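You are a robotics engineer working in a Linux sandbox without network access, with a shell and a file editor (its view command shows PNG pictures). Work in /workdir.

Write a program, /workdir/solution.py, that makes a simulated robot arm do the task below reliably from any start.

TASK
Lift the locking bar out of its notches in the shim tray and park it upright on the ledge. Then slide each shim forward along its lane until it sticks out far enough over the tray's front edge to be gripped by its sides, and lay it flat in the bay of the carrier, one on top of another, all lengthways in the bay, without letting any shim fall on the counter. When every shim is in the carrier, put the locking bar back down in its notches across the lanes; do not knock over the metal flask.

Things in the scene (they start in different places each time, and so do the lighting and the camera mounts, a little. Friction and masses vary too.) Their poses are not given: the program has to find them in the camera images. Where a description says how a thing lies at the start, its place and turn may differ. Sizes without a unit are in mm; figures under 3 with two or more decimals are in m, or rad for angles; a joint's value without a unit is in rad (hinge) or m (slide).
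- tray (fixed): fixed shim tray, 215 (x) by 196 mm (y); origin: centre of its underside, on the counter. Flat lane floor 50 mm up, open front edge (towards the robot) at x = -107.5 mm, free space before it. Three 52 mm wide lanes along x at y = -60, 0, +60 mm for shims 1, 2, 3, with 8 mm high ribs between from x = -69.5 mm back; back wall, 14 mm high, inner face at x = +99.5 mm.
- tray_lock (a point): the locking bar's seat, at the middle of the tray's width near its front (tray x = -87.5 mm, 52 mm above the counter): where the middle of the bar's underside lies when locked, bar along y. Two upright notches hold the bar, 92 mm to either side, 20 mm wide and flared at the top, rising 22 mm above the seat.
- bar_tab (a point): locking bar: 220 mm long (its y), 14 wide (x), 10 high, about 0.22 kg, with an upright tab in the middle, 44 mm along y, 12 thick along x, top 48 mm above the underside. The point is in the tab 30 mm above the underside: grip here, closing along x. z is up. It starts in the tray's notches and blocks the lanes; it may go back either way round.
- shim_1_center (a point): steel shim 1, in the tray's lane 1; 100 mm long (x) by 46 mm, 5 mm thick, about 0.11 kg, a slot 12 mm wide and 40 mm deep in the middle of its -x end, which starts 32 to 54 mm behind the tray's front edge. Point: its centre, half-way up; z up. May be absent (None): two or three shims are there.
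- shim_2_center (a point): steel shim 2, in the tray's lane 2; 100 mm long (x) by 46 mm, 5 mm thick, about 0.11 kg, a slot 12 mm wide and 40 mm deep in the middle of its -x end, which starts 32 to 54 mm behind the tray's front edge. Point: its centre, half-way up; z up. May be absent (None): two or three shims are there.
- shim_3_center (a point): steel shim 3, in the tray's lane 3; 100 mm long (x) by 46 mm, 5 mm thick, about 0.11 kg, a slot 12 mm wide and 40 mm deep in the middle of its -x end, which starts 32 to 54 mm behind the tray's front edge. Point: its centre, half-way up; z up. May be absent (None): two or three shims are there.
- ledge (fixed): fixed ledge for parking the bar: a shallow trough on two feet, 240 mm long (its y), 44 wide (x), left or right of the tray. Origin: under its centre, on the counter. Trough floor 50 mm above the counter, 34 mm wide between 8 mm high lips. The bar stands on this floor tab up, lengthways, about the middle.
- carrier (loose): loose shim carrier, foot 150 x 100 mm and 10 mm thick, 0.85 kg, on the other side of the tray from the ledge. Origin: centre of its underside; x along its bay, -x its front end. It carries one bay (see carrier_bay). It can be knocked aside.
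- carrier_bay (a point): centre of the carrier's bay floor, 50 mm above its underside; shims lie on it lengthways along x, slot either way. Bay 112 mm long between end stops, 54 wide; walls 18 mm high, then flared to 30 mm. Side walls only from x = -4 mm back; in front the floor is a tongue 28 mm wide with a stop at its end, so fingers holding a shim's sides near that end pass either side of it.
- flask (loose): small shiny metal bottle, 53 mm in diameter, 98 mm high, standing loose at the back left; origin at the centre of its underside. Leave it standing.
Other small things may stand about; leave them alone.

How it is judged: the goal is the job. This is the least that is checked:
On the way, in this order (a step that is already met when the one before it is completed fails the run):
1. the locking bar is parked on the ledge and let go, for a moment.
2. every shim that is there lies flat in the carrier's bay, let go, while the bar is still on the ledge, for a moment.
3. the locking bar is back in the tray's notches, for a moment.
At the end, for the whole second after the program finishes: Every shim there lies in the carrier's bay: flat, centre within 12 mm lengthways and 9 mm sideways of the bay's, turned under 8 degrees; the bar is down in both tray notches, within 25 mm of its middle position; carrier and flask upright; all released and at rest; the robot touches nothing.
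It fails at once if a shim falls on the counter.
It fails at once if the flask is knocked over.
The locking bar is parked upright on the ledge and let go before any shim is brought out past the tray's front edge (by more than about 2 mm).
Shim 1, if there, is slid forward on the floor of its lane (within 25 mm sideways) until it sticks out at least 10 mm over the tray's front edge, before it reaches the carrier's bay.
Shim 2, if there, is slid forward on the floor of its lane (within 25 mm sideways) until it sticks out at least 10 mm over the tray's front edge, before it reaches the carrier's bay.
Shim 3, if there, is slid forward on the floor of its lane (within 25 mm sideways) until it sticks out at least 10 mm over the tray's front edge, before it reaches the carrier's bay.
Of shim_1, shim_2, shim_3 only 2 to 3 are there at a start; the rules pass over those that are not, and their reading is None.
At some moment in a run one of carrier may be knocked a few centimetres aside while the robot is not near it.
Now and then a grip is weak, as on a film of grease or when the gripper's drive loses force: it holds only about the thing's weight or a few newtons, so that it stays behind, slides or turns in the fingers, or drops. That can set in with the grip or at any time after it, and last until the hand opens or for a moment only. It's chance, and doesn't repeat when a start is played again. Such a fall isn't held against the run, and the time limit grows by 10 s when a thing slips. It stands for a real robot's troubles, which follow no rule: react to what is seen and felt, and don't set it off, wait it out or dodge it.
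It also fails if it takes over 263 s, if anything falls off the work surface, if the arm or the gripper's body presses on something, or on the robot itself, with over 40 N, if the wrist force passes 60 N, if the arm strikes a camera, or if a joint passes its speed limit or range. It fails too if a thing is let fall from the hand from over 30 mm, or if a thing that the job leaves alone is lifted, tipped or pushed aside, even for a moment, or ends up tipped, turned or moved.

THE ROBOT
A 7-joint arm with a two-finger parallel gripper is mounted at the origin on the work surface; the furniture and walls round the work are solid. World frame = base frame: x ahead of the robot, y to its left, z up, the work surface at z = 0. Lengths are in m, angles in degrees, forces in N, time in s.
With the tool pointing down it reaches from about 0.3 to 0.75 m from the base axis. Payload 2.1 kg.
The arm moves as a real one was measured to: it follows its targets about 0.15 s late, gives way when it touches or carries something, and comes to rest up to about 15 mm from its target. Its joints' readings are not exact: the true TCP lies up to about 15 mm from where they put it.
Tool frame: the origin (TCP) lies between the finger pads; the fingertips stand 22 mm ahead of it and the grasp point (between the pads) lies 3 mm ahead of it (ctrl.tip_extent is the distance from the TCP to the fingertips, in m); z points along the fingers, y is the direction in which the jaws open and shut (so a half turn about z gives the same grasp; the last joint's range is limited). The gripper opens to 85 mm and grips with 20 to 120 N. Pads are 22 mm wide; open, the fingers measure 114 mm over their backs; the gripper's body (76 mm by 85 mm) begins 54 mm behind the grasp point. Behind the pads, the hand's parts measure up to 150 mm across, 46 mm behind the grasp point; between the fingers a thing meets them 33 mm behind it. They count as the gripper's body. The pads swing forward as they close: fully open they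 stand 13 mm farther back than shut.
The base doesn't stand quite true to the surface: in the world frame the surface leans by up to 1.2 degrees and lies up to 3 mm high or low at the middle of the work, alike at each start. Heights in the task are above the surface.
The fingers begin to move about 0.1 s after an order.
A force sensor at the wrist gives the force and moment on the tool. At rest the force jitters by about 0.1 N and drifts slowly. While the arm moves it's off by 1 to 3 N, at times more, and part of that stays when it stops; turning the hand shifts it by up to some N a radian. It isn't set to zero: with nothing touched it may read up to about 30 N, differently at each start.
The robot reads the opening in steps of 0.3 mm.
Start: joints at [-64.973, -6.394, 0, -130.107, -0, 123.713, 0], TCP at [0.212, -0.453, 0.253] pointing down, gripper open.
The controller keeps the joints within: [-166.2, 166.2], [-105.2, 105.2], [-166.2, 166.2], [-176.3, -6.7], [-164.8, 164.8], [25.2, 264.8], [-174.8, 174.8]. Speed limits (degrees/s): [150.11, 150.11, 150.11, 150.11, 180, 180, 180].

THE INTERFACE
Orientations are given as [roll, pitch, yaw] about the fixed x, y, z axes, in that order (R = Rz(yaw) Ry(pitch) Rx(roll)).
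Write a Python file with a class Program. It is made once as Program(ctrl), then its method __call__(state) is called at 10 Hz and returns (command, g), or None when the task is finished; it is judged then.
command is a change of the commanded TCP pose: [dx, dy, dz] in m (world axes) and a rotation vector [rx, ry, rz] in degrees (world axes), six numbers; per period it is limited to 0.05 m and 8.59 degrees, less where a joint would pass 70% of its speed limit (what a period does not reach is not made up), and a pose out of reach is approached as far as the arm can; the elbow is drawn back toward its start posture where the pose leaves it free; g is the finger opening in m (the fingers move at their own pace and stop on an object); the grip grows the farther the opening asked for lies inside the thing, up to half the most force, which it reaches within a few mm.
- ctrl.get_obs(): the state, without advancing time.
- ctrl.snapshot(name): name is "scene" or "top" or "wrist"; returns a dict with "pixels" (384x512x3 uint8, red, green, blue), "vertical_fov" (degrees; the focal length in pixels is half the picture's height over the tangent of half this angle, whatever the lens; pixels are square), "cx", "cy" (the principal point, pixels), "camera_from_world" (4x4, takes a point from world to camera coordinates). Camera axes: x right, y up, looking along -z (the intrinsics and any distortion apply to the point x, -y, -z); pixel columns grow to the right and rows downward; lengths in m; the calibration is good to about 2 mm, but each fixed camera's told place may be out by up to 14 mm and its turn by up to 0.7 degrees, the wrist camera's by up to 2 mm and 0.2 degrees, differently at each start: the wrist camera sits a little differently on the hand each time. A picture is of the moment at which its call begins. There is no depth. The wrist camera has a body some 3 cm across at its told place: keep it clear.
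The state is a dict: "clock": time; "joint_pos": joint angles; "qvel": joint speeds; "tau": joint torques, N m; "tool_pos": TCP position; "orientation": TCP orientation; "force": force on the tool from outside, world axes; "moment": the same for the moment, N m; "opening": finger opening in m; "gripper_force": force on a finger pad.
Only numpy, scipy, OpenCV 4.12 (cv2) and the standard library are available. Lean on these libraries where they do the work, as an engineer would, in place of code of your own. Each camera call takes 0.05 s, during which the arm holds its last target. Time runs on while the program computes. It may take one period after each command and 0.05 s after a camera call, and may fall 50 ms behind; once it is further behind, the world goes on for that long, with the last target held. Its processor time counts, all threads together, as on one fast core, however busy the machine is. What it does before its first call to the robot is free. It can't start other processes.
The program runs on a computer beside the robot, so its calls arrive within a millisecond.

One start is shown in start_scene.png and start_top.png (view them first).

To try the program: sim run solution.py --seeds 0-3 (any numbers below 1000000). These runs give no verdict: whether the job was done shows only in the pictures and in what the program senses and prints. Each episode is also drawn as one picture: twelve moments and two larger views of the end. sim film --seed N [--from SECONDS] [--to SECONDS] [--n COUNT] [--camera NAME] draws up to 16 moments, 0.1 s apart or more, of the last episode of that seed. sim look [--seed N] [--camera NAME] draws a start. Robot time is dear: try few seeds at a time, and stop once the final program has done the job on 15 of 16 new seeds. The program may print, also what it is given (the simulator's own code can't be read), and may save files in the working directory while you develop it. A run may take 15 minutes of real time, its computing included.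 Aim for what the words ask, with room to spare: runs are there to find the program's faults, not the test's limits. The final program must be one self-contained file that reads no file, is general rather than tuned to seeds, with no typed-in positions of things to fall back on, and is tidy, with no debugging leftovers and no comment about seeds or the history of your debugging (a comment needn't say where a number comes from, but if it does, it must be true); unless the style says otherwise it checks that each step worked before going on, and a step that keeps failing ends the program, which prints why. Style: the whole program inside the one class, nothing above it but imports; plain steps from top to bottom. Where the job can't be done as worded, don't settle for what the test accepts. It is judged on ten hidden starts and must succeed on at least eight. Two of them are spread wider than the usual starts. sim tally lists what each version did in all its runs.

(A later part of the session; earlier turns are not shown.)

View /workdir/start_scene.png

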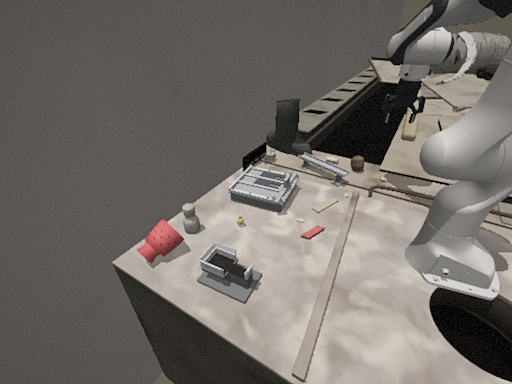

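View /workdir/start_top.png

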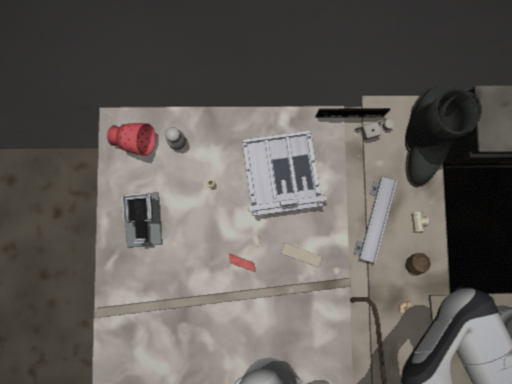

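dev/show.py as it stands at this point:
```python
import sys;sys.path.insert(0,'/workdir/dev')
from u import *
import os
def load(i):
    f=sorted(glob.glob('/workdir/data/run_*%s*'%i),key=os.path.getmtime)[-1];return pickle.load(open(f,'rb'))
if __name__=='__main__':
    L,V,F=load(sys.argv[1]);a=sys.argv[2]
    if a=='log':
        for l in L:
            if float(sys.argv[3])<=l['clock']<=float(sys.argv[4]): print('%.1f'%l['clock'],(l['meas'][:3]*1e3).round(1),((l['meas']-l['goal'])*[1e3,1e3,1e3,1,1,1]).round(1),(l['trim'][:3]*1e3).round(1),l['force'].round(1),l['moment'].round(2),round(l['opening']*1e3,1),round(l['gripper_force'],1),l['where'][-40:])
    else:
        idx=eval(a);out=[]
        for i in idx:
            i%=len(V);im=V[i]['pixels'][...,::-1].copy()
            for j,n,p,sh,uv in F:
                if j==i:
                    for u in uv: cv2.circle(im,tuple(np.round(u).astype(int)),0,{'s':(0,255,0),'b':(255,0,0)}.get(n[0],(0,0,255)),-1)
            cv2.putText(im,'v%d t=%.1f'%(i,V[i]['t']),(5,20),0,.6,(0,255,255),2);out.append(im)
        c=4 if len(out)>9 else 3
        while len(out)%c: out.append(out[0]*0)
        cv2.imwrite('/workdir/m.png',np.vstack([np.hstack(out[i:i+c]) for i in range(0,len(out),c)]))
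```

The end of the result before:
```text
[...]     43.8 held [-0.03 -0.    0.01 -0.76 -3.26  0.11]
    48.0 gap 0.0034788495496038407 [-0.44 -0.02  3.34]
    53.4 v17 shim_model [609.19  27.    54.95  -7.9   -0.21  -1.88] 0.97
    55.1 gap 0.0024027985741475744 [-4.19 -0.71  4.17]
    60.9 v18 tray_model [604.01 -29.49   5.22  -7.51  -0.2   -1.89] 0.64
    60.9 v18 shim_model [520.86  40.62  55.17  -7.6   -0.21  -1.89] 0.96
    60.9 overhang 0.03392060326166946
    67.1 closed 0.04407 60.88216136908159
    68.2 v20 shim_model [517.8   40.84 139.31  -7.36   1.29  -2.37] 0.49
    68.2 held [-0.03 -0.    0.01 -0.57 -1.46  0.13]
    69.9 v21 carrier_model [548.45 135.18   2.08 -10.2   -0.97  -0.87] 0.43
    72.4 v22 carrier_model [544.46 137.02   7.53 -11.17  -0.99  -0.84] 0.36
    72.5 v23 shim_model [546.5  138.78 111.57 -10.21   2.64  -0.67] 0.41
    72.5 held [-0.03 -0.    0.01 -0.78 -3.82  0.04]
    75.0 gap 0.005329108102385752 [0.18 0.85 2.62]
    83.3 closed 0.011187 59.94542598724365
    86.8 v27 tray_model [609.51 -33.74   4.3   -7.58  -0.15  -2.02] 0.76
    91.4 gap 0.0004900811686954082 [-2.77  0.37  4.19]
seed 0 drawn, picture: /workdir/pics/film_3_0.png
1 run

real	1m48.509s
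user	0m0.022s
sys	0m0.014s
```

```bash
cd /workdir; python3 dev/show.py 17513595490 "[3,4,5,7,8,9,10,11,12,13,15,16,18,21,22,24,25,26,27,28]"; python3 dev/show.py 17513595490 log 24 57
```

View /workdir/m.png

View /workdir/pics/film_3_0.png

```text
24.0 [666.9 -38.2 114. ] [-4.6  0.3  4.8 -0.1  1.6 -0.5] [ 1.5 -1.5 -0. ] [ 0.1  4.6 -8.6] [0.14 0.   0.01] 0.0 0.0 slide_shim/move/tick
24.1 [668.8 -39.1 107.9] [-2.8 -0.6 -1.4 -0.1  1.2 -0.4] [ 2.5 -1.3  1. ] [ 0.7  4.9 -8.7] [0.13 0.01 0.  ] 0.0 0.0 slide_shim/move/tick
24.2 [670.9 -39.7 106.8] [-0.7 -1.2 -2.4 -0.1  0.7 -0.4] [ 2.7 -0.8  1.8] [ 0.5  4.2 -8.3] [0.13 0.03 0.01] 0.0 0.0 slide_shim/move/tick
24.3 [673.  -39.8 107.5] [ 1.4 -1.2 -0.7 -0.1  0.3 -0.3] [ 2.2 -0.4  2.4] [ 0.6  3.9 -8.1] [0.12 0.03 0.01] 0.0 0.0 slide_shim/touch_down/move/tick
24.5 [674.8 -39.5 108.2] [ 3.3 -0.6  2.7 -0.  -0.1 -0.3] [ 1.1 -0.   2.8] [ 0.2  4.1 -8.1] [0.12 0.04 0.02] 0.0 0.0 slide_shim/touch_down/move/tick
24.6 [675.3 -39.4 108.3] [ 3.7 -0.1  6.8 -0.  -0.2 -0.3] [-0.2  0.3  3. ] [ 0.4  4.5 -8. ] [0.13 0.04 0.01] 0.0 0.0 slide_shim/touch_down/move/tick
24.7 [674.9 -39.6 107.6] [ 3.4  0.2 10.7 -0.  -0.2 -0.4] [-1.4  0.6  2.8] [ 0.5  4.8 -7.7] [0.14 0.03 0.01] 0.0 0.0 slide_shim/touch_down/move/tick
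24.8 [673.3 -40.  105.2] [ 1.8  0.2 12.8 -0.  -0.2 -0.4] [-2.1  0.9  2.3] [ 0.2  4.3 -8.2] [0.14 0.03 0.01] 0.0 0.0 slide_shim/touch_down/move/tick
24.9 [670.9 -40.6 101.5] [-0.6  0.1 13.1 -0.1 -0.1 -0.4] [-1.8  1.3  1.7] [ 1.1  4.5 -8.2] [0.12 0.04 0.01] 0.0 0.0 slide_shim/touch_down/move/tick
25.0 [668.6 -40.9  97.5] [-2.9  0.1 11.9 -0.2 -0.  -0.4] [-0.8  1.6  0.8] [ 0.4  4.6 -8.2] [0.13 0.05 0.02] 0.0 0.0 slide_shim/touch_down/move/tick
25.1 [667.5 -41.   93.3] [-4.1  0.2  8.8 -0.3 -0.  -0.3] [ 0.6  1.8 -0. ] [ 0.7  4.3 -8.2] [0.13 0.05 0.01] 0.0 0.0 slide_shim/touch_down/move/tick
25.2 [667.6 -40.9  89.2] [-4.   0.2  5.2 -0.4 -0.  -0.1] [ 2.   1.8 -0.7] [ 0.5  3.8 -7.9] [0.13 0.04 0.01] 0.0 0.0 slide_shim/touch_down/tick
25.3 [668.  -40.8  85.8] [-3.6  0.3  2.2 -0.5 -0.1 -0. ] [ 3.2  1.7 -0.9] [ 0.8  3.7 -8.2] [0.13 0.04 0.01] 0.0 0.0 slide_shim/touch_down/tick
25.4 [668.3 -40.7  83.7] [-3.2  0.4  0.7 -0.5 -0.2  0.1] [ 4.3  1.6 -0.7] [ 0.4  4.4 -8.2] [0.13 0.04 0.  ] 0.0 0.0 slide_shim/touch_down/tick
25.5 [668.6 -40.6  83.1] [-3.   0.5  1.1 -0.6 -0.2  0.1] [ 5.4  1.4 -0.5] [ 0.4  4.4 -8.3] [0.12 0.03 0.01] 0.0 0.0 slide_shim/touch_down/tick
25.6 [669.2 -40.6  83.3] [-2.3  0.5  2.3 -0.6 -0.3  0.1] [ 6.2  1.2 -0.4] [ 0.5  4.4 -8.2] [0.14 0.06 0.01] 0.0 0.0 slide_shim/touch_down/tick
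25.7 [670.4 -40.7  83.5] [-1.2  0.4  3.4 -0.6 -0.4  0. ] [ 6.6  1.1 -0.7] [ 0.4  4.6 -8. ] [0.12 0.04 0.01] 0.0 0.0 slide_shim/touch_down/tick
25.8 [671.5 -40.9  82.8] [-0.   0.2  3.7 -0.5 -0.4  0. ] [ 6.6  1.  -1.1] [ 0.5  4.6 -7.4] [0.13 0.04 0.01] 0.0 0.0 slide_shim/touch_down/tick
25.9 [672.3 -41.1  81.3] [ 0.8  0.1  3.2 -0.3 -0.4  0. ] [ 6.3  1.  -1.3] [ 0.6  4.5 -7.9] [0.14 0.05 0.02] 0.0 0.0 slide_shim/touch_down/tick
26.0 [672.9 -41.2  79.5] [ 1.3 -0.1  2.4 -0.1 -0.3  0. ] [ 5.9  1.  -1.3] [ 0.6  4.  -7.8] [0.12 0.04 0.  ] 0.0 0.0 slide_shim/touch_down/tick
26.1 [673.1 -41.3  77.8] [ 1.6 -0.2  1.8  0.  -0.2  0. ] [ 5.3  1.1 -1. ] [ 0.4  4.1 -7.7] [0.13 0.04 0.  ] 0.0 0.0 slide_shim/touch_down/tick
26.2 [673.6 -41.3  77.4] [ 2.1 -0.2  2.4  0.1 -0.2  0. ] [ 4.6  1.1 -0.9] [ 1.2  4.  -7.9] [ 0.11 -0.07  0.01] 0.0 0.0 slide_shim/touch_down/tick
26.3 [673.6 -41.2  77.2] [ 2.1 -0.1  3.2  0.1 -0.2  0. ] [ 3.8  1.2 -1.1] [ 0.6  4.1 -7.5] [ 0.1  -0.04  0.02] 0.0 0.5 slide_shim/touch_down/tick
26.4 [673.6 -41.2  77.2] [ 2.1 -0.1  4.1  0.1 -0.2  0. ] [ 3.1  1.2 -1.7] [-0.   4.1 -6.1] [0.1  0.19 0.  ] 0.0 0.9 slide_shim/touch_down/tick
26.5 [673.6 -41.2  77.1] [ 2.4 -0.1  0.   0.1 -0.2  0. ] [ 2.4  1.2 -5.3] [-0.4  4.3 -4.3] [0.11 0.27 0.01] 0.0 1.9 slide_shim/move/tick
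26.6 [673.6 -41.2  77.1] [ 3.3 -0.2 -0.   0.1 -0.2  0. ] [ 1.7  1.3 -4.6] [-0.6  4.5 -3.3] [0.11 0.32 0.02] 0.0 2.4 slide_shim/move/tick
26.7 [673.6 -41.2  77.1] [ 4.7 -0.4 -0.   0.1 -0.2  0. ] [ 0.9  1.3 -3.7] [-0.7  4.3 -2.7] [0.11 0.35 0.01] 0.0 2.7 slide_shim/move/tick
26.8 [673.6 -41.2  77.1] [ 6.6 -0.7 -0.   0.  -0.2 -0. ] [-0.   1.3 -2.8] [-0.8  3.9 -2.7] [0.08 0.36 0.02] 0.0 2.9 slide_shim/move/tick
26.9 [673.6 -41.2  77.1] [ 9.1 -1.  -0.   0.  -0.2 -0. ] [-1.4  1.4 -1.8] [-0.9  4.  -2.1] [0.05 0.38 0.02] 0.0 3.1 slide_shim/move/tick
27.0 [673.5 -41.2  77.1] [11.9 -1.3 -0.   0.  -0.2 -0. ] [-2.8  1.6 -0.5] [-0.6  3.8 -1.5] [0.01 0.31 0.03] 0.0 3.3 slide_shim/move/tick
27.1 [673.4 -41.1  77.1] [15.  -1.7 -0.   0.  -0.2 -0. ] [-4.2  1.9 -0.1] [ 3.7  3.5 -4.5] [-0.09 -0.84  0.02] -0.0 1.9 slide_shim/move/tick
27.2 [672.4 -40.9  77.1] [17.6 -2.  -0.   0.  -0.1 -0.1] [-5.6  2.2  0.2] [ 4.2  3.2 -4.5] [-0.07 -0.97  0.02] -0.0 1.8 slide_shim/move/tick
27.3 [669.1 -40.3  77.1] [18.2 -1.9 -0.   0.   0.1 -0.1] [-7.   2.4  0.4] [ 4.6  3.7 -5. ] [-0.05 -0.92  0.01] -0.0 1.7 slide_shim/move/tick
27.4 [664.  -39.3  77.1] [17.2 -1.4  0.   0.   0.4 -0.1] [-8.4  2.4  0.6] [ 3.6  3.9 -5.3] [-0.03 -0.82  0.02] -0.0 1.6 slide_shim/move/tick
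27.5 [658.4 -38.4  77. ] [16.  -1.  -0.   0.1  0.6 -0.1] [-9.8  2.3  0.8] [ 3.6  4.  -5. ] [ 0.   -0.82  0.01] -0.0 1.6 slide_shim/move/tick
27.6 [652.9 -37.5  77. ] [15.1 -0.8 -0.   0.1  0.5 -0. ] [-11.    2.    0.9] [ 3.8  4.  -5.3] [ 0.04 -0.84  0.02] -0.0 1.6 slide_shim/move/tick
27.7 [647.1 -36.9  76.9] [14.  -0.8 -0.1  0.1  0.4  0. ] [-11.8   1.8   1.1] [ 3.6  4.5 -5.2] [ 0.08 -0.77  0.  ] -0.0 1.4 slide_shim/move/tick
27.8 [640.9 -36.4  76.9] [12.7 -0.9 -0.1  0.2  0.3  0. ] [-11.9   1.5   1.3] [ 3.2  4.6 -5. ] [ 0.09 -0.73  0.02] -0.0 1.4 slide_shim/move/tick
27.9 [634.7 -36.   76.9] [11.3 -1.2 -0.1  0.2  0.2  0. ] [-11.5   1.4   1.3] [ 3.1  4.1 -5.6] [ 0.11 -0.67  0.01] -0.0 1.3 slide_shim/move/tick
28.0 [628.8 -35.5  76.8] [10.2 -1.3 -0.1  0.2  0.1  0.1] [-10.6   1.3   1.4] [ 3.2  4.1 -6.1] [ 0.14 -0.63  0.01] 0.0 1.2 slide_shim/move/tick
28.1 [623.3 -35.   76.8] [ 9.7 -1.4 -0.2  0.2  0.1  0.1] [-9.6  1.2  1.4] [ 3.2  4.1 -5.7] [ 0.14 -0.6   0.01] 0.0 1.1 slide_shim/move/tick
28.2 [618.5 -34.5  76.8] [ 9.6 -1.6 -0.2  0.3  0.1  0.1] [-8.5  1.2  1.4] [ 3.2  4.4 -6.5] [ 0.12 -0.57 -0.  ] 0.0 1.1 slide_shim/move/tick
28.3 [614.2 -34.   76.7] [10.  -1.7 -0.2  0.3  0.   0. ] [-7.7  1.2  1.5] [ 2.1  4.4 -6.4] [ 0.14 -0.55  0.01] 0.0 1.1 slide_shim/move/tick
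28.4 [610.2 -33.5  76.7] [10.6 -1.8 -0.2  0.4  0.   0. ] [-7.2  1.3  1.6] [ 2.6  4.5 -6. ] [ 0.14 -0.56  0.  ] 0.0 1.1 slide_shim/move/tick
28.5 [606.3 -32.9  76.7] [11.1 -1.8 -0.2  0.4  0.   0. ] [-6.9  1.3  1.7] [ 2.3  4.  -6.6] [ 0.11 -0.54  0.01] 0.0 1.1 slide_shim/move/tick
28.6 [602.4 -32.3  76.6] [11.4 -1.7 -0.2  0.4  0.   0. ] [-7.   1.4  1.8] [ 2.6  3.9 -6.7] [ 0.11 -0.55  0.  ] 0.0 1.0 slide_shim/move/tick
28.7 [598.3 -31.7  76.6] [11.1 -1.6 -0.2  0.5  0.   0. ] [-7.1  1.5  1.9] [ 2.9  4.2 -5.9] [ 0.14 -0.53  0.01] 0.0 1.0 slide_shim/move/tick
28.8 [594.  -31.1  76.6] [10.4 -1.5 -0.2  0.5  0.1  0. ] [-7.3  1.6  2. ] [ 2.5  4.4 -6.2] [ 0.14 -0.51  0.  ] 0.0 1.0 slide_shim/move/tick
28.9 [589.6 -30.5  76.6] [ 9.3 -1.3 -0.2  0.5  0.1  0. ] [-7.3  1.6  2.1] [ 2.3  4.2 -6.4] [ 0.13 -0.48  0.  ] 0.0 0.9 slide_shim/move/tick
29.0 [585.3 -30.   76.6] [ 7.9 -1.1 -0.3  0.5  0.1  0.1] [-7.2  1.6  2.2] [ 2.4  4.7 -6.3] [ 0.13 -0.44  0.01] 0.0 0.9 slide_shim/move/tick
29.1 [581.3 -29.5  76.5] [ 6.3 -1.  -0.3  0.5  0.1  0.1] [-6.9  1.6  2.3] [ 2.3  4.6 -6.5] [ 0.15 -0.39  0.01] 0.0 0.8 slide_shim/move/tick
29.2 [577.8 -29.   76.5] [ 4.7 -0.8 -0.3  0.4  0.2  0. ] [-6.4  1.6  2.4] [ 2.7  3.9 -6.7] [ 0.15 -0.35  0.  ] 0.0 0.7 slide_shim/move/tick
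29.3 [574.8 -28.6  76.5] [ 3.2 -0.5 -0.3  0.2  0.1  0. ] [-5.8  1.6  2.5] [ 1.6  4.3 -7.1] [ 0.16 -0.31 -0.01] 0.0 0.6 slide_shim/move/tick
29.4 [572.5 -28.3  76.5] [ 1.8 -0.3 -0.3  0.1  0.1  0. ] [-5.2  1.5  2.6] [ 1.6  4.2 -7.1] [ 0.16 -0.26 -0.  ] 0.0 0.6 slide_shim/move/tick
29.5 [570.9 -28.   76.5] [ 0.5 -0.1 -0.3 -0.1  0.1  0. ] [-4.6  1.4  2.7] [ 1.4  4.6 -7.5] [ 0.16 -0.23  0.01] -0.0 0.5 slide_shim/move/tick
29.6 [569.8 -27.9  76.5] [-0.6  0.1 -0.3 -0.1  0.1  0. ] [-4.1  1.4  2.8] [ 1.3  4.7 -7.9] [ 0.19 -0.18  0.01] -0.0 0.4 slide_shim/move/tick
29.7 [569.4 -27.8  76.5] [-1.   0.1 -0.3 -0.2  0.1  0. ] [-3.7  1.3  2.8] [ 1.4  4.5 -8. ] [ 0.18 -0.15  0.  ] -0.0 0.3 slide_shim/move/tick
29.8 [569.4 -27.8  76.5] [-1.2  0.1 -2.4 -0.2  0.1  0. ] [-3.4  1.3  2.9] [ 1.3  4.7 -7.8] [ 0.21 -0.11  0.02] 0.0 0.3 slide_shim/move/tick
29.9 [569.4 -27.8  76.6] [-1.6 -0.1 -8.  -0.2  0.1  0. ] [-3.1  1.3  3. ] [ 1.3  4.7 -8. ] [ 0.2  -0.08  0.01] 0.0 0.2 slide_shim/move/tick
30.0 [569.6 -27.9  76.9] [ -2.1  -0.4 -15.7  -0.2   0.    0. ] [-2.7  1.3  3.3] [ 0.8  4.6 -8.6] [0.14 0.05 0.  ] 0.0 0.0 slide_shim/move/tick
30.1 [570.7 -28.1  79.3] [ -1.7  -0.7 -22.4  -0.2  -0.2   0. ] [-2.7  1.4  3.9] [ 0.4  4.1 -8.8] [0.12 0.06 0.01] 0.0 0.0 slide_shim/move/tick
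30.2 [573.4 -28.   85.5] [  0.2  -0.9 -25.4  -0.2  -0.8   0.1] [-3.5  1.5  4.7] [ 0.4  4.3 -8.6] [0.12 0.08 0.01] 0.0 0.0 slide_shim/move/tick
30.3 [577.  -27.9  94.9] [  3.2  -0.9 -24.1  -0.1  -1.7   0.2] [-4.9  1.6  5.2] [ 1.1  4.8 -8.9] [0.13 0.02 0.02] 0.0 0.0 slide_shim/move/tick
30.4 [577.6 -27.7 105.3] [  3.4  -0.8 -19.3  -0.1  -1.9   0.1] [-6.3  1.7  5.2] [ 0.8  4.1 -9.1] [0.14 0.08 0.01] 0.0 0.0 slide_shim/move/tick
30.5 [576.3 -27.5 115.6] [  1.9  -0.7 -11.1  -0.1  -1.8   0. ] [-7.3  1.9  4.7] [ 0.7  3.8 -8.5] [0.14 0.07 0.  ] 0.0 0.0 slide_shim/move/tick
30.6 [574.5 -27.3 124.2] [ 2.3 -0.8 -2.5 -0.1 -1.5 -0. ] [-7.4  2.   3.7] [ 0.5  3.8 -7.4] [0.13 0.07 0.01] 0.0 0.0 carry_shim/move/tick
30.7 [572.5 -27.1 128.9] [ 6.2 -1.4  2.3 -0.1 -1.1 -0.1] [-6.8  2.1  2.5] [ 0.6  4.1 -7.4] [0.13 0.06 0.01] 0.0 0.0 carry_shim/move/tick
30.8 [570.5 -27.  129.2] [12.8 -2.4  2.8 -0.1 -0.7 -0.2] [-5.7  2.2  1.6] [ 0.4  4.6 -8.3] [0.14 0.04 0.01] 13.2 0.0 carry_shim/move/tick
30.9 [567.9 -26.7 128.1] [20.4 -3.5  1.9 -0.2 -0.2 -0.2] [-5.1  2.4  1.1] [ 0.7  4.5 -7.7] [0.13 0.02 0.02] 28.1 0.0 carry_shim/move/tick
31.0 [564.1 -25.9 125.3] [27.2 -4.1 -0.7 -0.2  0.3 -0.2] [-5.5  2.6  1.6] [ 0.8  3.9 -6.9] [ 0.12 -0.03  0.  ] 43.4 0.0 carry_shim/move/tick
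31.1 [556.7 -24.7 121.4] [30.  -4.2 -4.4 -0.1  1.  -0.2] [-6.6  2.8  3. ] [ 1.   4.2 -8.5] [ 0.13 -0.04  0.01] 58.0 0.0 carry_shim/move/tick
31.2 [546.3 -23.2 119.5] [28.2 -3.8 -6.1 -0.1  1.7 -0.3] [-7.6  3.   4.4] [ 0.9  4.7 -8.8] [ 0.14 -0.04  0.02] 72.2 0.0 carry_shim/move/tick
31.3 [534.  -21.7 120.4] [21.9 -3.2 -5.1  0.   2.1 -0.3] [-8.1  3.2  5.8] [ 0.9  5.4 -9.2] [ 0.13 -0.04  0.  ] 84.4 0.0 carry_shim/move/tick
31.4 [521.6 -20.4 123.4] [11.6 -2.1 -2.   0.1  2.4 -0.3] [-7.5  3.3  6.6] [ 0.3  4.5 -8.4] [ 0.13 -0.01  0.  ] 85.1 0.0 carry_shim/move/tick
31.5 [511.6 -19.3 126.7] [ 1.6 -1.   1.3  0.1  2.1 -0.2] [-6.1  3.4  6.2] [-0.4  4.8 -7.3] [0.14 0.03 0.  ] 85.1 0.0 carry_shim/move/tick
31.6 [505.5 -18.7 129.3] [-4.5 -0.4  3.9  0.2  1.6 -0.1] [-4.7  3.4  4.8] [ 0.   4.2 -8. ] [ 0.13  0.05 -0.01] 85.1 0.0 carry_shim/move/tick
31.7 [503.7 -18.4 130.7] [-6.3 -0.1  5.3  0.1  1.1 -0. ] [-3.3  3.5  3.4] [ 0.3  4.5 -7.9] [0.14 0.04 0.  ] 85.1 0.0 carry_shim/move/tick
31.8 [504.5 -18.2 130.4] [-5.5  0.1  5.   0.1  0.6  0.1] [-1.9  3.4  2. ] [ 0.3  4.6 -7.8] [0.13 0.03 0.01] 85.1 0.0 carry_shim/move/tick
31.9 [505.3 -18.1 129.7] [-4.7  0.2  4.3  0.2  0.2  0.1] [-0.5  3.4  0.6] [ 0.5  4.5 -8.1] [0.13 0.03 0.02] 85.1 0.0 carry_shim/move/tick
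32.0 [506.  -18.  129.2] [-4.   0.3  3.7  0.2 -0.1  0.2] [ 0.9  3.2 -0.7] [ 0.4  4.5 -8.3] [0.14 0.05 0.  ] 85.1 0.0 carry_shim/move/tick
32.1 [506.7 -17.9 128.6] [-3.3  0.4  3.2  0.2 -0.3  0.2] [ 2.1  3.1 -1.8] [ 0.4  4.6 -7.8] [0.13 0.04 0.02] 85.1 0.0 carry_shim/move/tick
32.2 [507.3 -17.8 127.5] [-1.1  0.2  3.6  0.2 -0.4  0.3] [ 3.   3.  -2.5] [ 0.5  4.4 -7.6] [0.14 0.04 0.01] 85.1 0.0 carry_shim/move/tick
32.3 [507.5 -17.8 125.1] [ 3.2 -0.5  5.   0.2 -0.4  0.3] [ 3.9  2.8 -2.4] [ 1.1  4.1 -8.5] [0.14 0.05 0.  ] 85.1 0.0 carry_shim/move/tick
32.4 [507.2 -17.7 123.7] [ 8.6 -1.3  8.9  0.1 -0.3  0.3] [ 4.6  2.6 -2. ] [ 0.7  4.7 -7.9] [0.14 0.04 0.01] 72.9 0.0 carry_shim/move/tick
32.5 [506.3 -17.3 121.5] [13.8 -2.  12.4  0.  -0.1  0.2] [ 4.8  2.5 -1.7] [ 1.1  4.5 -7.9] [0.12 0.01 0.02] 64.1 0.0 carry_shim/move/tick
32.6 [503.9 -16.5 117.3] [16.9 -2.  13.5 -0.1  0.2  0.2] [ 4.1  2.3 -1.5] [ 0.9  3.8 -7.3] [ 0.13 -0.01  0.02] 64.1 0.0 carry_shim/move/tick
32.7 [499.  -15.2 111.1] [16.2 -1.5 11.1 -0.2  0.4  0.2] [ 3.1  2.  -1. ] [ 1.3  4.2 -7.6] [0.14 0.01 0.  ] 64.1 0.0 carry_shim/move/tick
32.8 [492.9 -13.9 104.5] [11.6 -0.5  6.  -0.2  0.6  0.2] [ 2.2  1.7 -0.1] [ 0.6  4.2 -7.8] [0.13 0.03 0.01] 64.1 0.0 carry_shim/move/tick
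32.9 [487.5 -12.9  98.9] [ 6.2  0.6  0.4 -0.3  0.5  0.3] [1.5 1.2 1.1] [ 0.7  4.2 -8.6] [0.13 0.04 0.  ] 64.1 0.0 carry_shim/move/tick
33.0 [484.4 -12.3  95.3] [ 3.1  1.2 -3.2 -0.3  0.4  0.4] [0.7 0.7 2.5] [ 0.1  4.3 -8.5] [0.15 0.07 0.01] 64.1 0.0 carry_shim/move/tick
33.1 [483.8 -12.2  94.3] [ 2.5  1.3 -4.2 -0.3  0.2  0.4] [-0.2  0.3  3.9] [ 0.7  4.5 -8.2] [0.14 0.03 0.01] 64.1 0.0 carry_shim/move/tick
33.2 [484.2 -12.3  95.5] [ 2.9  1.2 -3.  -0.2 -0.   0.3] [-1.2 -0.1  4.9] [ 1.3  4.7 -8.3] [0.13 0.03 0.01] 64.1 0.0 carry_shim/move/tick
33.3 [484.3 -12.6  97.4] [ 3.1  0.9 -1.  -0.1 -0.2  0.2] [-2.3 -0.4  5.3] [ 1.   4.7 -8.3] [ 0.14  0.02 -0.  ] 64.1 0.0 carry_shim/move/tick
33.4 [483.6 -12.8  99.2] [ 2.4  0.7  0.7 -0.1 -0.4  0.1] [-3.1 -0.7  5.1] [ 0.8  4.3 -8.2] [ 0.13  0.03 -0.  ] 64.1 0.0 carry_shim/move/tick
33.5 [482.5 -13.  100.2] [ 1.2  0.5  1.7  0.  -0.5  0.1] [-3.5 -0.9  4.5] [ 0.3  4.6 -8. ] [0.15 0.05 0.  ] 64.1 0.0 carry_shim/move/tick
33.6 [481.3 -13.  100.5] [-0.   0.4  2.   0.1 -0.4  0. ] [-3.5 -1.   3.8] [ 0.9  4.4 -8.1] [0.14 0.04 0.01] 64.1 0.0 carry_shim/move/tick
33.7 [480.5 -13.  100.1] [-0.8  0.4  1.7  0.1 -0.4 -0. ] [-3.2 -1.2  3.2] [ 0.8  4.4 -8.2] [0.13 0.03 0.01] 64.1 0.0 carry_shim/move/tick
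33.8 [480.2 -13.1  99.9] [-1.1  0.4  1.4  0.1 -0.3 -0. ] [-2.8 -1.3  2.7] [ 0.9  4.4 -8.1] [0.14 0.04 0.02] 64.1 0.0 carry_shim/move/tick
33.9 [480.1 -13.2  99.9] [-1.2  0.2  1.4  0.1 -0.3 -0. ] [-2.4 -1.4  2.2] [ 0.8  4.2 -8. ] [0.14 0.04 0.01] 64.1 0.0 carry_shim/move/tick
34.0 [480.1 -13.4  99.9] [-1.2  0.1  1.4  0.  -0.3 -0. ] [-2.  -1.4  1.7] [ 0.7  4.2 -8.1] [0.15 0.05 0.01] 64.1 0.0 carry_shim/move/tick
34.1 [480.1 -13.5  99.9] [-1.2 -0.1  1.4  0.  -0.3 -0. ] [-1.6 -1.4  1.2] [ 0.6  4.4 -8.1] [0.14 0.04 0.01] 64.1 0.0 carry_shim/move/tick
34.2 [480.1 -13.6  99.9] [-1.2 -0.1  1.4  0.  -0.3 -0. ] [-1.2 -1.4  0.8] [ 0.7  4.3 -8.1] [0.15 0.04 0.02] 64.1 0.0 carry_shim/move/tick
34.3 [480.1 -13.6  99.9] [-1.2 -0.1  1.4  0.  -0.3 -0. ] [-0.8 -1.3  0.3] [ 0.6  4.4 -8.1] [0.14 0.04 0.02] 64.1 0.0 carry_shim/move/tick
34.4 [480.1 -13.6  99.9] [-1.2 -0.1  1.4  0.  -0.3 -0. ] [-0.4 -1.3 -0.2] [ 0.8  4.4 -8.2] [0.15 0.03 0.01] 64.1 0.0 carry_shim/move/tick
34.5 [480.1 -13.6  99.9] [-1.2 -0.1  1.4  0.  -0.3 -0. ] [ 0.  -1.2 -0.7] [ 0.7  4.2 -8. ] [0.14 0.05 0.02] 64.1 0.0 carry_shim/move/tick
34.6 [480.  -13.6  99.6] [-1.3 -0.1  1.1  0.  -0.3 -0. ] [ 0.5 -1.2 -1.1] [ 0.6  4.2 -8. ] [0.14 0.04 0.02] 64.1 0.0 carry_shim/move/tick
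34.7 [479.7 -13.6  99. ] [-1.6 -0.1  0.5  0.  -0.2 -0. ] [ 1.1 -1.1 -1.3] [ 0.6  4.3 -7.8] [0.15 0.04 0.01] 64.1 0.0 carry_shim/move/tick
< truncated lines 108-219 >
... 4.1 -9.5] [0.09 0.07 0.01] 44.1 60.8 carry_shim/touch_down/move/tick
46.5 [477.6 192.4  98.3] [-3.1 -1.  13.6 -0.3  0.2 -0.1] [-1.8  1.2  3.8] [ 1.   4.3 -9.7] [0.09 0.09 0.  ] 44.1 60.8 carry_shim/touch_down/move/tick
46.6 [476.5 191.9  96.4] [-4.4 -1.5 16.3 -0.3  0.1 -0.1] [-0.4  1.8  2.4] [ 0.4  4.1 -8.6] [ 0.08  0.08 -0.  ] 44.1 60.8 carry_shim/touch_down/move/tick
46.7 [476.  191.8  92.9] [-4.9 -1.5 17.1 -0.3  0.   0. ] [1.  2.4 1. ] [-0.2  4.3 -8.8] [0.08 0.09 0.  ] 44.1 60.8 carry_shim/touch_down/move/tick
46.8 [476.4 192.   87.5] [-4.5 -1.2 15.1 -0.3 -0.1  0.1] [ 2.4  2.8 -0.4] [-0.2  4.3 -8.2] [0.09 0.07 0.01] 44.1 60.8 carry_shim/touch_down/move/tick
46.9 [476.8 192.3  80.7] [-4.1 -0.8 10.7 -0.3 -0.1  0.2] [ 3.8  3.2 -1.2] [ 0.4  4.8 -9.4] [ 0.08  0.08 -0.  ] 44.1 60.8 carry_shim/touch_down/move/tick
47.0 [477.  192.5  74.2] [-3.9 -0.6  5.1 -0.3 -0.2  0.2] [ 5.1  3.4 -1.1] [ 0.2  4.5 -9.7] [ 0.09  0.11 -0.01] 44.1 60.8 carry_shim/touch_down/move/tick
47.1 [477.6 192.7  69.5] [-3.3 -0.4  0.8 -0.3 -0.2  0.3] [ 6.3  3.6 -0.4] [-0.3  3.7 -9.3] [ 0.08  0.12 -0.  ] 44.1 60.8 carry_shim/touch_down/tick
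47.2 [479.2 193.3  67.4] [-1.7  0.1 -0.8 -0.3 -0.2  0.3] [6.9 3.6 0.4] [ 0.1  3.8 -9.4] [0.07 0.12 0.01] 44.1 60.8 carry_shim/touch_down/tick
47.3 [481.5 194.1  67.5] [ 0.6  1.  -0.1 -0.3 -0.3  0.3] [6.7 3.2 0.9] [ 0.2  4.  -9.4] [0.07 0.09 0.01] 44.1 60.8 carry_shim/touch_down/tick
47.4 [483.4 194.8  68.3] [ 2.4  1.7  1.7 -0.3 -0.5  0.3] [5.8 2.6 0.9] [ 0.7  3.7 -9. ] [ 0.08  0.08 -0.  ] 44.1 60.8 carry_shim/touch_down/tick
47.5 [484.  195.   68.7] [ 3.   1.9  3.  -0.3 -0.5  0.3] [4.8 2.  0.7] [ 0.3  3.9 -9.2] [0.07 0.09 0.01] 44.1 60.8 carry_shim/touch_down/tick
47.6 [483.8 195.   68.3] [ 2.9  1.8  3.7 -0.3 -0.5  0.3] [3.8 1.3 0.3] [ 0.3  4.  -9.3] [ 0.09  0.09 -0.  ] 44.1 60.8 carry_shim/touch_down/tick
47.7 [483.3 194.8  67.2] [ 2.4  1.6  3.6 -0.3 -0.4  0.2] [ 2.9  0.8 -0.1] [ 0.2  3.7 -9.3] [0.07 0.09 0.01] 44.1 60.8 carry_shim/touch_down/tick
47.8 [482.6 194.4  65.7] [ 1.6  1.3  3.  -0.3 -0.2  0.2] [ 2.4  0.3 -0.2] [ 0.3  4.  -9.4] [0.08 0.09 0.01] 44.1 60.8 carry_shim/touch_down/tick
47.9 [481.8 194.   64. ] [ 0.9  0.9  2.4 -0.3 -0.1  0.1] [ 2.1  0.  -0.1] [ 0.9  4.1 -9.3] [0.1  0.05 0.01] 44.1 60.8 carry_shim/touch_down/tick
48.0 [481.7 194.   63.6] [ 0.8  0.8  0.  -0.3 -0.   0.1] [ 2.1  0.  -2.1] [-0.1  3.8 -5.9] [-0.01  0.22 -0.02] 44.1 61.1 carry_shim/release
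48.1 [481.7 194.   63.6] [ 0.8  0.8 -0.  -0.3 -0.   0.1] [ 2.1  0.  -2.1] [-0.4  3.8 -5.8] [-0.01  0.24 -0.02] 44.1 61.1 carry_shim/release
48.2 [481.5 193.8  63. ] [ 0.5  0.6 -0.6 -0.3  0.   0.1] [ 2.1  0.  -2.1] [ 0.7  3.9 -8. ] [ 0.09  0.04 -0.01] 57.3 0.0 carry_shim/release
48.3 [481.2 193.5  62.5] [ 0.3  0.4 -1.2 -0.2  0.1  0. ] [ 2.1  0.  -2.1] [ 0.2  3.7 -8.1] [0.1  0.05 0.01] 64.1 0.0 carry_shim/release
48.4 [481.2 193.5  62.3] [ 0.2  0.3 -1.3 -0.2  0.1  0. ] [ 2.1  0.  -2.1] [ 0.4  3.9 -8. ] [0.09 0.05 0.  ] 64.1 0.0 carry_shim/release
48.5 [481.2 193.5  62.3] [ 0.2  0.3 -1.3 -0.2  0.1  0. ] [ 2.1  0.  -2.1] [ 0.4  3.9 -8. ] [ 0.1   0.04 -0.  ] 64.1 0.0 carry_shim/release
48.6 [481.2 193.5  62.3] [ 0.2  0.3 -3.5 -0.2  0.1  0. ] [ 2.  -0.1 -1.6] [ 0.4  3.7 -8. ] [0.1  0.05 0.  ] 64.1 0.0 carry_shim/rise/move/tick
48.7 [481.2 193.5  62.3] [ 0.2  0.3 -9.3 -0.2  0.1  0. ] [ 1.9 -0.2 -1.2] [ 0.3  3.7 -8. ] [0.1  0.05 0.  ] 64.1 0.0 carry_shim/rise/move/tick
48.8 [481.2 193.4  62.3] [  0.3   0.3 -17.8  -0.2   0.1  -0. ] [ 1.8 -0.3 -0.4] [ 0.2  3.8 -8.2] [ 0.1   0.06 -0.  ] 64.1 0.0 carry_shim/rise/move/tick
48.9 [482.5 193.9  63.4] [  1.5   0.8 -27.1  -0.1  -0.1   0. ] [ 1.2 -0.6  1. ] [ 0.2  3.5 -9.1] [ 0.09  0.07 -0.  ] 64.1 0.0 carry_shim/rise/move/tick
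49.0 [485.7 195.1  68. ] [  4.8   2.  -33.8  -0.   -0.6   0.2] [-0.2 -1.3  2.4] [ 1.2  3.2 -8.6] [0.08 0.06 0.01] 64.1 0.0 carry_shim/rise/move/tick
49.1 [488.4 196.   77.2] [  7.5   2.9 -35.9   0.1  -1.1   0.3] [-1.6 -2.3  3.8] [ 0.8  3.9 -8.6] [0.09 0.06 0.  ] 64.1 0.0 carry_shim/rise/move/tick
49.2 [488.8 195.8  90.1] [  7.9   2.6 -33.4   0.1  -1.2   0.2] [-3.  -3.2  5.2] [-0.1  5.3 -8.9] [0.09 0.06 0.  ] 64.1 0.0 carry_shim/rise/move/tick
49.3 [487.7 194.7 104.8] [  6.8   1.5 -27.3   0.1  -1.   -0. ] [-4.4 -3.7  5.7] [ 1.2  5.1 -6.9] [0.09 0.06 0.01] 64.1 0.0 carry_shim/rise/move/tick
49.4 [485.8 193.3 119. ] [  4.9   0.1 -18.9   0.2  -0.7  -0.2] [-5.8 -3.7  5.1] [ 0.2  3.4 -7.5] [0.08 0.05 0.  ] 64.1 0.0 carry_shim/rise/move/tick
49.5 [483.6 191.8 130.8] [ 2.7 -1.4 -9.2  0.2 -0.4 -0.4] [-6.7 -3.3  3.8] [-0.2  3.7 -7.2] [ 0.1   0.06 -0.  ] 64.1 0.0 carry_shim/rise/move/tick
49.6 [481.5 190.6 138.7] [-1.  -2.9 -3.   0.2 -0.2 -0.5] [-6.9 -2.3  2.4] [ 0.   4.6 -7.2] [0.09 0.06 0.  ] 64.1 0.0 carry_shim/move/tick
49.7 [480.  189.9 142.1] [-6.6 -4.4 -3.8  0.2  0.1 -0.6] [-6.6 -1.2  1.2] [ 0.4  3.7 -7.2] [0.09 0.05 0.  ] 64.1 0.0 carry_shim/move/tick
49.8 [479.4 190.  142.2] [-12.8  -5.4  -9.5   0.2   0.2  -0.6] [-5.8 -0.   0.6] [ 0.1  3.7 -8. ] [0.09 0.07 0.01] 76.6 0.0 carry_shim/move/tick
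49.9 [480.6 190.9 143.5] [-17.8  -5.7 -14.6   0.1   0.1  -0.4] [-4.6  1.   0.6] [-0.2  4.2 -9.3] [0.08 0.1  0.02] 85.1 0.0 carry_shim/move/tick
50.0 [484.7 192.9 148.4] [-19.3  -4.8 -15.6   0.1  -0.1  -0.2] [-3.2  1.6  0.5] [ 0.7  4.  -8.8] [ 0.08  0.09 -0.  ] 85.1 0.0 carry_shim/move/tick
50.1 [491.1 195.1 156. ] [-16.9  -3.4 -12.2   0.   -0.4   0. ] [-1.9  1.9 -0.1] [ 0.3  4.4 -8.2] [0.09 0.07 0.  ] 85.1 0.0 carry_shim/move/tick
50.2 [498.3 197.  163.7] [-11.4  -1.8  -6.1  -0.   -0.5   0.1] [-1.1  1.9 -1.2] [ 0.1  4.4 -8. ] [ 0.08  0.06 -0.01] 85.1 0.0 carry_shim/move/tick
50.3 [504.4 198.4 169.1] [-5.2 -0.4 -0.8 -0.1 -0.4  0.2] [-0.7  1.8 -2.4] [ 0.7  3.9 -7.8] [0.08 0.02 0.01] 85.1 0.0 carry_shim/move/tick
50.4 [508.5 199.3 170.7] [-1.2  0.4  0.9 -0.1 -0.2  0.1] [-0.6  1.6 -3.1] [ 0.5  3.9 -8.1] [0.09 0.02 0.01] 85.1 0.0 carry_shim/move/tick
50.5 [510.1 199.6 169. ] [-1.4  2.7 -0.6  0.1  0.2  0. ] [-0.8  1.3 -2.8] [ 0.1  3.9 -8.5] [0.09 0.02 0.  ] 85.1 0.0 slide_shim/move/tick
50.7 [510.5 199.7 165.4] [-6.5  8.3 -3.7  0.6  0.5 -0. ] [-1.1  1.  -1.4] [ 0.1  4.7 -8.2] [ 0.11  0.05 -0.  ] 85.1 0.0 slide_shim/move/tick
50.8 [511.3 199.  165.1] [-14.1  16.1  -3.1   1.3   0.5   0. ] [-1.4  0.7  0. ] [ 0.1  4.5 -8.3] [ 0.14  0.06 -0.  ] 72.9 0.0 slide_shim/move/tick
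50.9 [514.3 195.5 166.4] [-22.   23.7  -0.7   2.    0.3   0. ] [-1.6  0.4  1.1] [-1.   5.8 -8. ] [0.17 0.07 0.01] 58.6 0.0 slide_shim/move/tick
51.0 [520.3 187.8 168.2] [-28.8  29.2   2.6   2.6  -0.    0.1] [-1.6  0.5  1.3] [-0.5  5.4 -8.4] [0.16 0.09 0.  ] 43.4 0.0 slide_shim/move/tick
51.1 [529.4 176.1 169.6] [-34.1  32.2   5.5   3.1  -0.3   0.1] [-1.5  1.3  0.6] [-0.5  4.6 -7.9] [ 0.14  0.09 -0.  ] 27.8 0.0 slide_shim/move/tick
51.2 [540.9 162.  169.7] [-38.   33.7   7.3   3.4  -0.5   0. ] [-1.3  2.7 -0.5] [ 0.1  4.6 -7.8] [0.12 0.09 0.01] 11.9 0.0 slide_shim/move/tick
51.3 [554.1 147.3 168.5] [-40.7  35.2   7.7   3.6  -0.5   0.1] [-1.   4.1 -1.7] [ 0.6  4.3 -6.9] [0.11 0.09 0.  ] 0.0 0.0 slide_shim/move/tick
51.4 [568.6 132.7 166. ] [-42.   36.8   6.9   3.7  -0.5   0.1] [-0.7  5.5 -2.6] [ 0.9  3.5 -8. ] [0.11 0.07 0.01] 0.0 0.0 slide_shim/move/tick
51.5 [584.1 118.1 162.9] [-41.9  37.9   5.5   3.7  -0.4   0.1] [-0.3  6.8 -3. ] [ 0.7  4.6 -7.8] [ 0.13  0.06 -0.  ] 0.0 0.0 slide_shim/move/tick
51.6 [600.1 103.3 159.8] [-40.2  37.7   3.9   3.6  -0.3   0.1] [ 0.1  7.6 -2.9] [ 0.7  5.  -8.4] [0.12 0.05 0.01] 0.0 0.0 slide_shim/move/tick
51.7 [616.1  88.6 157.1] [-37.1  36.1   2.6   3.3  -0.1   0.1] [ 0.3  8.  -2.4] [-0.6  4.8 -8.9] [0.11 0.04 0.01] 0.0 0.0 slide_shim/move/tick
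51.8 [631.4  74.4 155.1] [-32.7  33.1   1.7   2.9   0.    0.1] [ 0.4  8.  -1.8] [ 0.   4.1 -8.3] [0.12 0.02 0.01] 0.0 0.0 slide_shim/move/tick
51.9 [645.4  61.3 153.6] [-27.1  28.5   1.2   2.4   0.1   0.1] [ 0.4  7.6 -1.2] [ 0.2  4.  -8.5] [0.11 0.01 0.02] 0.0 0.0 slide_shim/move/tick
52.0 [657.6  49.6 152.6] [-20.2  22.3   0.7   1.8   0.2   0.1] [ 0.4  7.1 -0.7] [ 0.2  4.  -8.6] [ 0.1  -0.    0.01] 0.0 0.0 slide_shim/move/tick
52.1 [667.7  40.  151.8] [-12.1  14.7   0.1   1.    0.3   0.1] [ 0.3  6.3 -0.3] [ 0.8  4.2 -8.5] [ 0.09 -0.01  0.01] 0.0 0.0 slide_shim/move/tick
52.2 [675.2  32.9 151. ] [-4.6  7.5 -0.6  0.4  0.3  0. ] [0.1 5.5 0.1] [ 1.2  4.1 -8.5] [ 0.08 -0.01  0.02] 0.0 0.0 slide_shim/move/tick
52.3 [679.8  28.8 150.4] [ 0.   3.5 -1.2  0.   0.4 -0. ] [-0.3  4.7  0.6] [ 0.8  3.8 -8.4] [ 0.07 -0.02  0.01] 0.0 0.0 slide_shim/move/tick
52.4 [681.6  27.8 150.2] [ 1.8  2.5  1.  -0.1  0.4 -0.1] [-0.9  3.9  1.1] [ 0.7  4.1 -8.5] [0.11 0.01 0.  ] 0.0 0.0 slide_shim/move/tick
52.5 [681.9  27.9 150.4] [ 2.1  2.9  7.6 -0.   0.4 -0.1] [-1.7  3.   1.6] [ 0.5  4.2 -8. ] [0.12 0.03 0.01] 0.0 0.0 slide_shim/move/tick
52.6 [681.8  27.7 150.3] [ 2.1  2.9 16.4 -0.1  0.4 -0.1] [-2.4  2.2  1.7] [ 0.5  4.3 -7.9] [0.13 0.01 0.01] 0.0 0.0 slide_shim/move/tick
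52.7 [681.4  26.9 148.6] [ 1.6  2.5 24.2 -0.1  0.5 -0.1] [-2.9  1.5  1. ] [ 1.2  4.8 -7.6] [ 0.12 -0.01  0.01] 0.0 0.0 slide_shim/move/tick
52.8 [678.9  25.6 142.4] [-0.9  1.5 26.8 -0.2  1.1 -0.1] [-2.6  1.3 -0.1] [ 1.   5.3 -7.9] [ 0.12 -0.02 -0.  ] 0.0 0.0 slide_shim/move/tick
52.9 [675.4  24.3 132.3] [-4.4  0.4 23.2 -0.3  1.8 -0.2] [-1.2  1.4 -0.9] [ 1.1  4.8 -7.7] [0.11 0.02 0.01] 0.0 0.0 slide_shim/move/tick
53.0 [674.6  23.6 121. ] [-5.2 -0.3 14.3 -0.2  1.9 -0.2] [ 0.2  1.7 -0.9] [ 0.3  4.  -7.8] [ 0.12 -0.01  0.01] 0.0 0.0 slide_shim/move/tick
53.1 [675.4  23.5 111. ] [-4.4 -0.3  4.3 -0.2  1.6 -0.1] [ 1.6  1.8 -0.2] [ 0.2  4.3 -8.4] [0.13 0.01 0.01] 0.0 0.0 slide_shim/move/tick
53.2 [677.3  23.9 105.1] [-2.5  0.1 -1.6 -0.1  1.3  0.1] [2.5 1.8 0.9] [ 0.4  4.3 -8.2] [0.13 0.   0.01] 0.0 0.0 slide_shim/move/tick
53.3 [679.3  24.5 104.1] [-0.5  0.6 -2.5 -0.   0.9  0.2] [2.7 1.6 1.8] [ 0.5  4.  -7.9] [ 0.12  0.03 -0.  ] 0.0 0.0 slide_shim/move/tick
53.4 [681.2  24.9 104.8] [ 1.4  1.2 -0.9 -0.   0.4  0.3] [2.1 1.3 2.4] [ 0.2  4.5 -8.3] [0.12 0.03 0.01] 0.0 0.0 slide_shim/touch_down/move/tick
53.5 [683.1  25.1 105.4] [ 3.   2.1  2.3 -0.   0.   0.4] [1.  0.8 2.9] [ 0.6  4.1 -8.1] [0.11 0.02 0.01] 0.0 0.0 slide_shim/touch_down/move/tick
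53.6 [683.5  25.1 105.5] [ 3.2  2.9  6.1 -0.  -0.1  0.5] [-0.3  0.4  3.2] [ 0.6  4.3 -8.3] [0.12 0.04 0.01] 0.0 0.0 slide_shim/touch_down/move/tick
53.7 [683.4  24.7 105.1] [ 2.7  3.4  9.9 -0.1 -0.1  0.5] [-1.5 -0.1  3. ] [ 0.7  4.6 -8. ] [0.11 0.03 0.01] 0.0 0.0 slide_shim/touch_down/move/tick
53.8 [682.2  23.7 103.1] [ 1.1  3.4 12.1 -0.1 -0.   0.4] [-2.2 -0.4  2.5] [ 0.4  4.3 -7.9] [0.11 0.03 0.01] 0.0 0.0 slide_shim/touch_down/move/tick
53.9 [680.1  22.3  99.8] [-1.2  2.8 12.5 -0.1  0.   0.3] [-2.1 -0.6  1.8] [ 0.6  4.5 -8.4] [0.11 0.03 0.01] 0.0 0.0 slide_shim/touch_down/move/tick
54.0 [678.1  20.9  96.1] [-3.5  2.  11.4 -0.   0.1  0.2] [-1.1 -0.6  0.9] [ 0.5  4.4 -7.6] [0.12 0.04 0.01] 0.0 0.0 slide_shim/touch_down/move/tick
54.1 [677.   19.7  92.3] [-4.6  1.1  8.6  0.   0.1  0.1] [ 0.3 -0.5 -0.1] [ 0.9  3.5 -7.5] [0.12 0.05 0.01] 0.0 0.0 slide_shim/touch_down/move/tick
54.2 [677.2  19.   88.5] [-4.4  0.4  5.3  0.1 -0.   0. ] [ 1.7 -0.5 -0.9] [ 0.7  4.3 -8.3] [0.12 0.03 0.01] 0.0 0.0 slide_shim/touch_down/tick
54.3 [677.6  18.7  85.1] [-4.   0.   2.4  0.1 -0.1 -0. ] [ 3.1 -0.4 -1.2] [ 0.7  4.2 -8.3] [0.13 0.04 0.01] 0.0 0.0 slide_shim/touch_down/tick
54.4 [677.9  18.7  83. ] [-3.7  0.1  0.8  0.2 -0.2 -0. ] [ 4.4 -0.5 -1. ] [ 1.   4.6 -7.9] [0.14 0.03 0.  ] 0.0 0.0 slide_shim/touch_down/tick
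54.5 [678.2  18.9  82.2] [-3.4  0.2  1.   0.2 -0.2 -0. ] [ 5.5 -0.5 -0.7] [ 0.3  4.6 -8.3] [0.13 0.04 0.  ] 0.0 0.0 slide_shim/touch_down/tick
54.6 [679.   18.9  82.4] [-2.6  0.3  2.1  0.2 -0.3  0. ] [ 6.4 -0.6 -0.6] [ 0.7  4.2 -8. ] [0.13 0.05 0.01] 0.0 0.0 slide_shim/touch_down/tick
54.7 [680.5  18.9  82.5] [-1.1  0.2  3.3  0.2 -0.4  0.1] [ 6.8 -0.7 -0.9] [ 0.2  4.6 -7.8] [0.13 0.04 0.01] 0.0 0.0 slide_shim/touch_down/tick
54.8 [681.9  18.8  81.8] [ 0.2  0.1  3.6  0.2 -0.4  0.1] [ 6.7 -0.8 -1.2] [ 0.6  4.2 -7.9] [0.13 0.04 0.01] 0.0 0.0 slide_shim/touch_down/tick
54.9 [682.8  18.7  80.4] [ 1.2  0.   3.1  0.2 -0.4  0.1] [ 6.3 -0.8 -1.4] [ 0.6  4.1 -8.2] [0.12 0.05 0.02] 0.0 0.0 slide_shim/touch_down/tick
55.0 [683.4  18.6  78.6] [ 1.8 -0.   2.3  0.2 -0.3  0.1] [ 5.7 -0.8 -1.3] [ 0.3  4.2 -8.4] [0.12 0.04 0.01] 0.0 0.0 slide_shim/touch_down/tick
55.1 [683.8  18.6  77.1] [ 2.5 -0.   0.   0.2 -0.3  0.1] [ 4.9 -0.8 -1.7] [-3.5  3.8 -4. ] [0.04 1.19 0.  ] 0.0 2.4 slide_shim/move/tick
55.2 [684.1  18.8  77.1] [ 3.7 -0.  -0.1  0.3 -0.3  0.1] [ 4.1 -0.8 -1. ] [ 0.4  4.3 -3.4] [0.11 0.   0.02] 0.0 3.3 slide_shim/move/tick
55.3 [684.2  18.8  77.1] [ 5.3 -0.2 -0.   0.3 -0.3  0.1] [ 3.1 -0.8 -1. ] [ 0.5  4.3 -6.5] [0.11 0.1  0.01] 0.0 0.8 slide_shim/move/tick
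55.4 [684.2  18.8  77.1] [ 7.2 -0.5 -0.   0.3 -0.3  0.1] [ 1.9 -0.9 -1. ] [ 0.4  4.3 -6.8] [ 0.08  0.09 -0.  ] 0.0 0.5 slide_shim/move/tick
55.5 [684.2  18.8  77.1] [ 9.7 -0.8 -0.   0.3 -0.3  0.1] [ 0.5 -0.8 -0.9] [ 0.4  4.2 -5.4] [0.07 0.13 0.01] 0.0 1.5 slide_shim/move/tick
55.6 [684.2  18.8  77.1] [12.5 -1.1 -0.   0.4 -0.3  0.1] [-0.9 -0.8 -0.9] [ 0.8  4.1 -5.6] [ 0.03 -0.    0.01] 0.0 1.2 slide_shim/move/tick
55.7 [684.1  18.9  77. ] [15.6 -1.5 -0.1  0.4 -0.3  0. ] [-2.3 -0.6 -0.4] [ 1.9  3.9 -4.1] [-0.   -0.32  0.  ] 0.0 1.9 slide_shim/move/tick
55.8 [683.7  18.9  76.9] [18.8 -2.  -0.2  0.4 -0.3  0. ] [-3.7 -0.3 -0.1] [ 4.1  3.9 -4.7] [-0.03 -0.93  0.01] -0.0 1.7 slide_shim/move/tick
55.9 [681.6  19.3  76.9] [20.6 -2.1 -0.2  0.5 -0.1  0. ] [-5.1  0.   0.1] [ 4.6  3.7 -4.8] [-0.03 -0.96  0.03] -0.0 1.8 slide_shim/move/tick
56.0 [677.2  19.9  76.9] [20.3 -2.  -0.1  0.4  0.2  0. ] [-6.5  0.3  0.5] [ 4.4  3.7 -4.6] [-0.01 -0.91  0.01] -0.0 1.7 slide_shim/move/tick
56.1 [671.1  20.8  76.9] [18.6 -1.7 -0.1  0.3  0.6  0. ] [-7.9  0.4  0.6] [ 3.6  4.  -5.1] [ 0.02 -0.78  0.01] -0.0 1.5 slide_shim/move/tick
56.2 [664.9  21.7  76.9] [17.  -1.4 -0.1  0.2  0.8  0. ] [-9.3  0.3  0.7] [ 3.4  3.8 -6. ] [ 0.03 -0.68  0.01] -0.0 1.1 slide_shim/move/tick
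56.3 [659.1  22.5  76.8] [15.9 -1.3 -0.2  0.   0.8  0. ] [-10.7   0.2   0.8] [ 3.8  4.3 -6. ] [ 0.04 -0.8   0.  ] -0.0 1.5 slide_shim/move/tick
56.4 [653.3  23.1  76.8] [14.9 -1.3 -0.2 -0.1  0.7  0.1] [-11.6   0.1   1. ] [ 3.8  3.9 -5. ] [ 0.07 -0.77  0.01] -0.0 1.4 slide_shim/move/tick
56.5 [647.1  23.7  76.7] [13.6 -1.4 -0.3 -0.1  0.4  0.1] [-11.9  -0.    1.1] [ 3.8  3.9 -5.1] [ 0.1  -0.75  0.01] -0.0 1.4 slide_shim/move/tick
56.6 [640.6  24.2  76.6] [12.  -1.5 -0.3 -0.2  0.3  0.1] [-11.7  -0.1   1.3] [ 3.5  4.1 -5.9] [ 0.1  -0.67  0.02] -0.0 1.3 slide_shim/move/tick
56.7 [634.2  24.7  76.6] [10.4 -1.7 -0.4 -0.2  0.1  0.1] [-10.9  -0.1   1.3] [ 3.3  3.8 -5.6] [ 0.1  -0.59  0.01] -0.0 1.1 slide_shim/move/tick
56.8 [628.1  25.2  76.5] [ 9.2 -1.8 -0.4 -0.1  0.1  0.1] [-9.7 -0.   1.5] [ 2.8  3.5 -5.8] [ 0.09 -0.5   0.02] -0.0 1.0 slide_shim/move/tick
56.9 [622.8  25.7  76.5] [ 8.6 -1.9 -0.4 -0.1  0.1  0. ] [-8.4  0.1  1.6] [ 2.9  4.3 -6.5] [ 0.1  -0.46  0.  ] -0.0 0.9 slide_shim/move/tick
```

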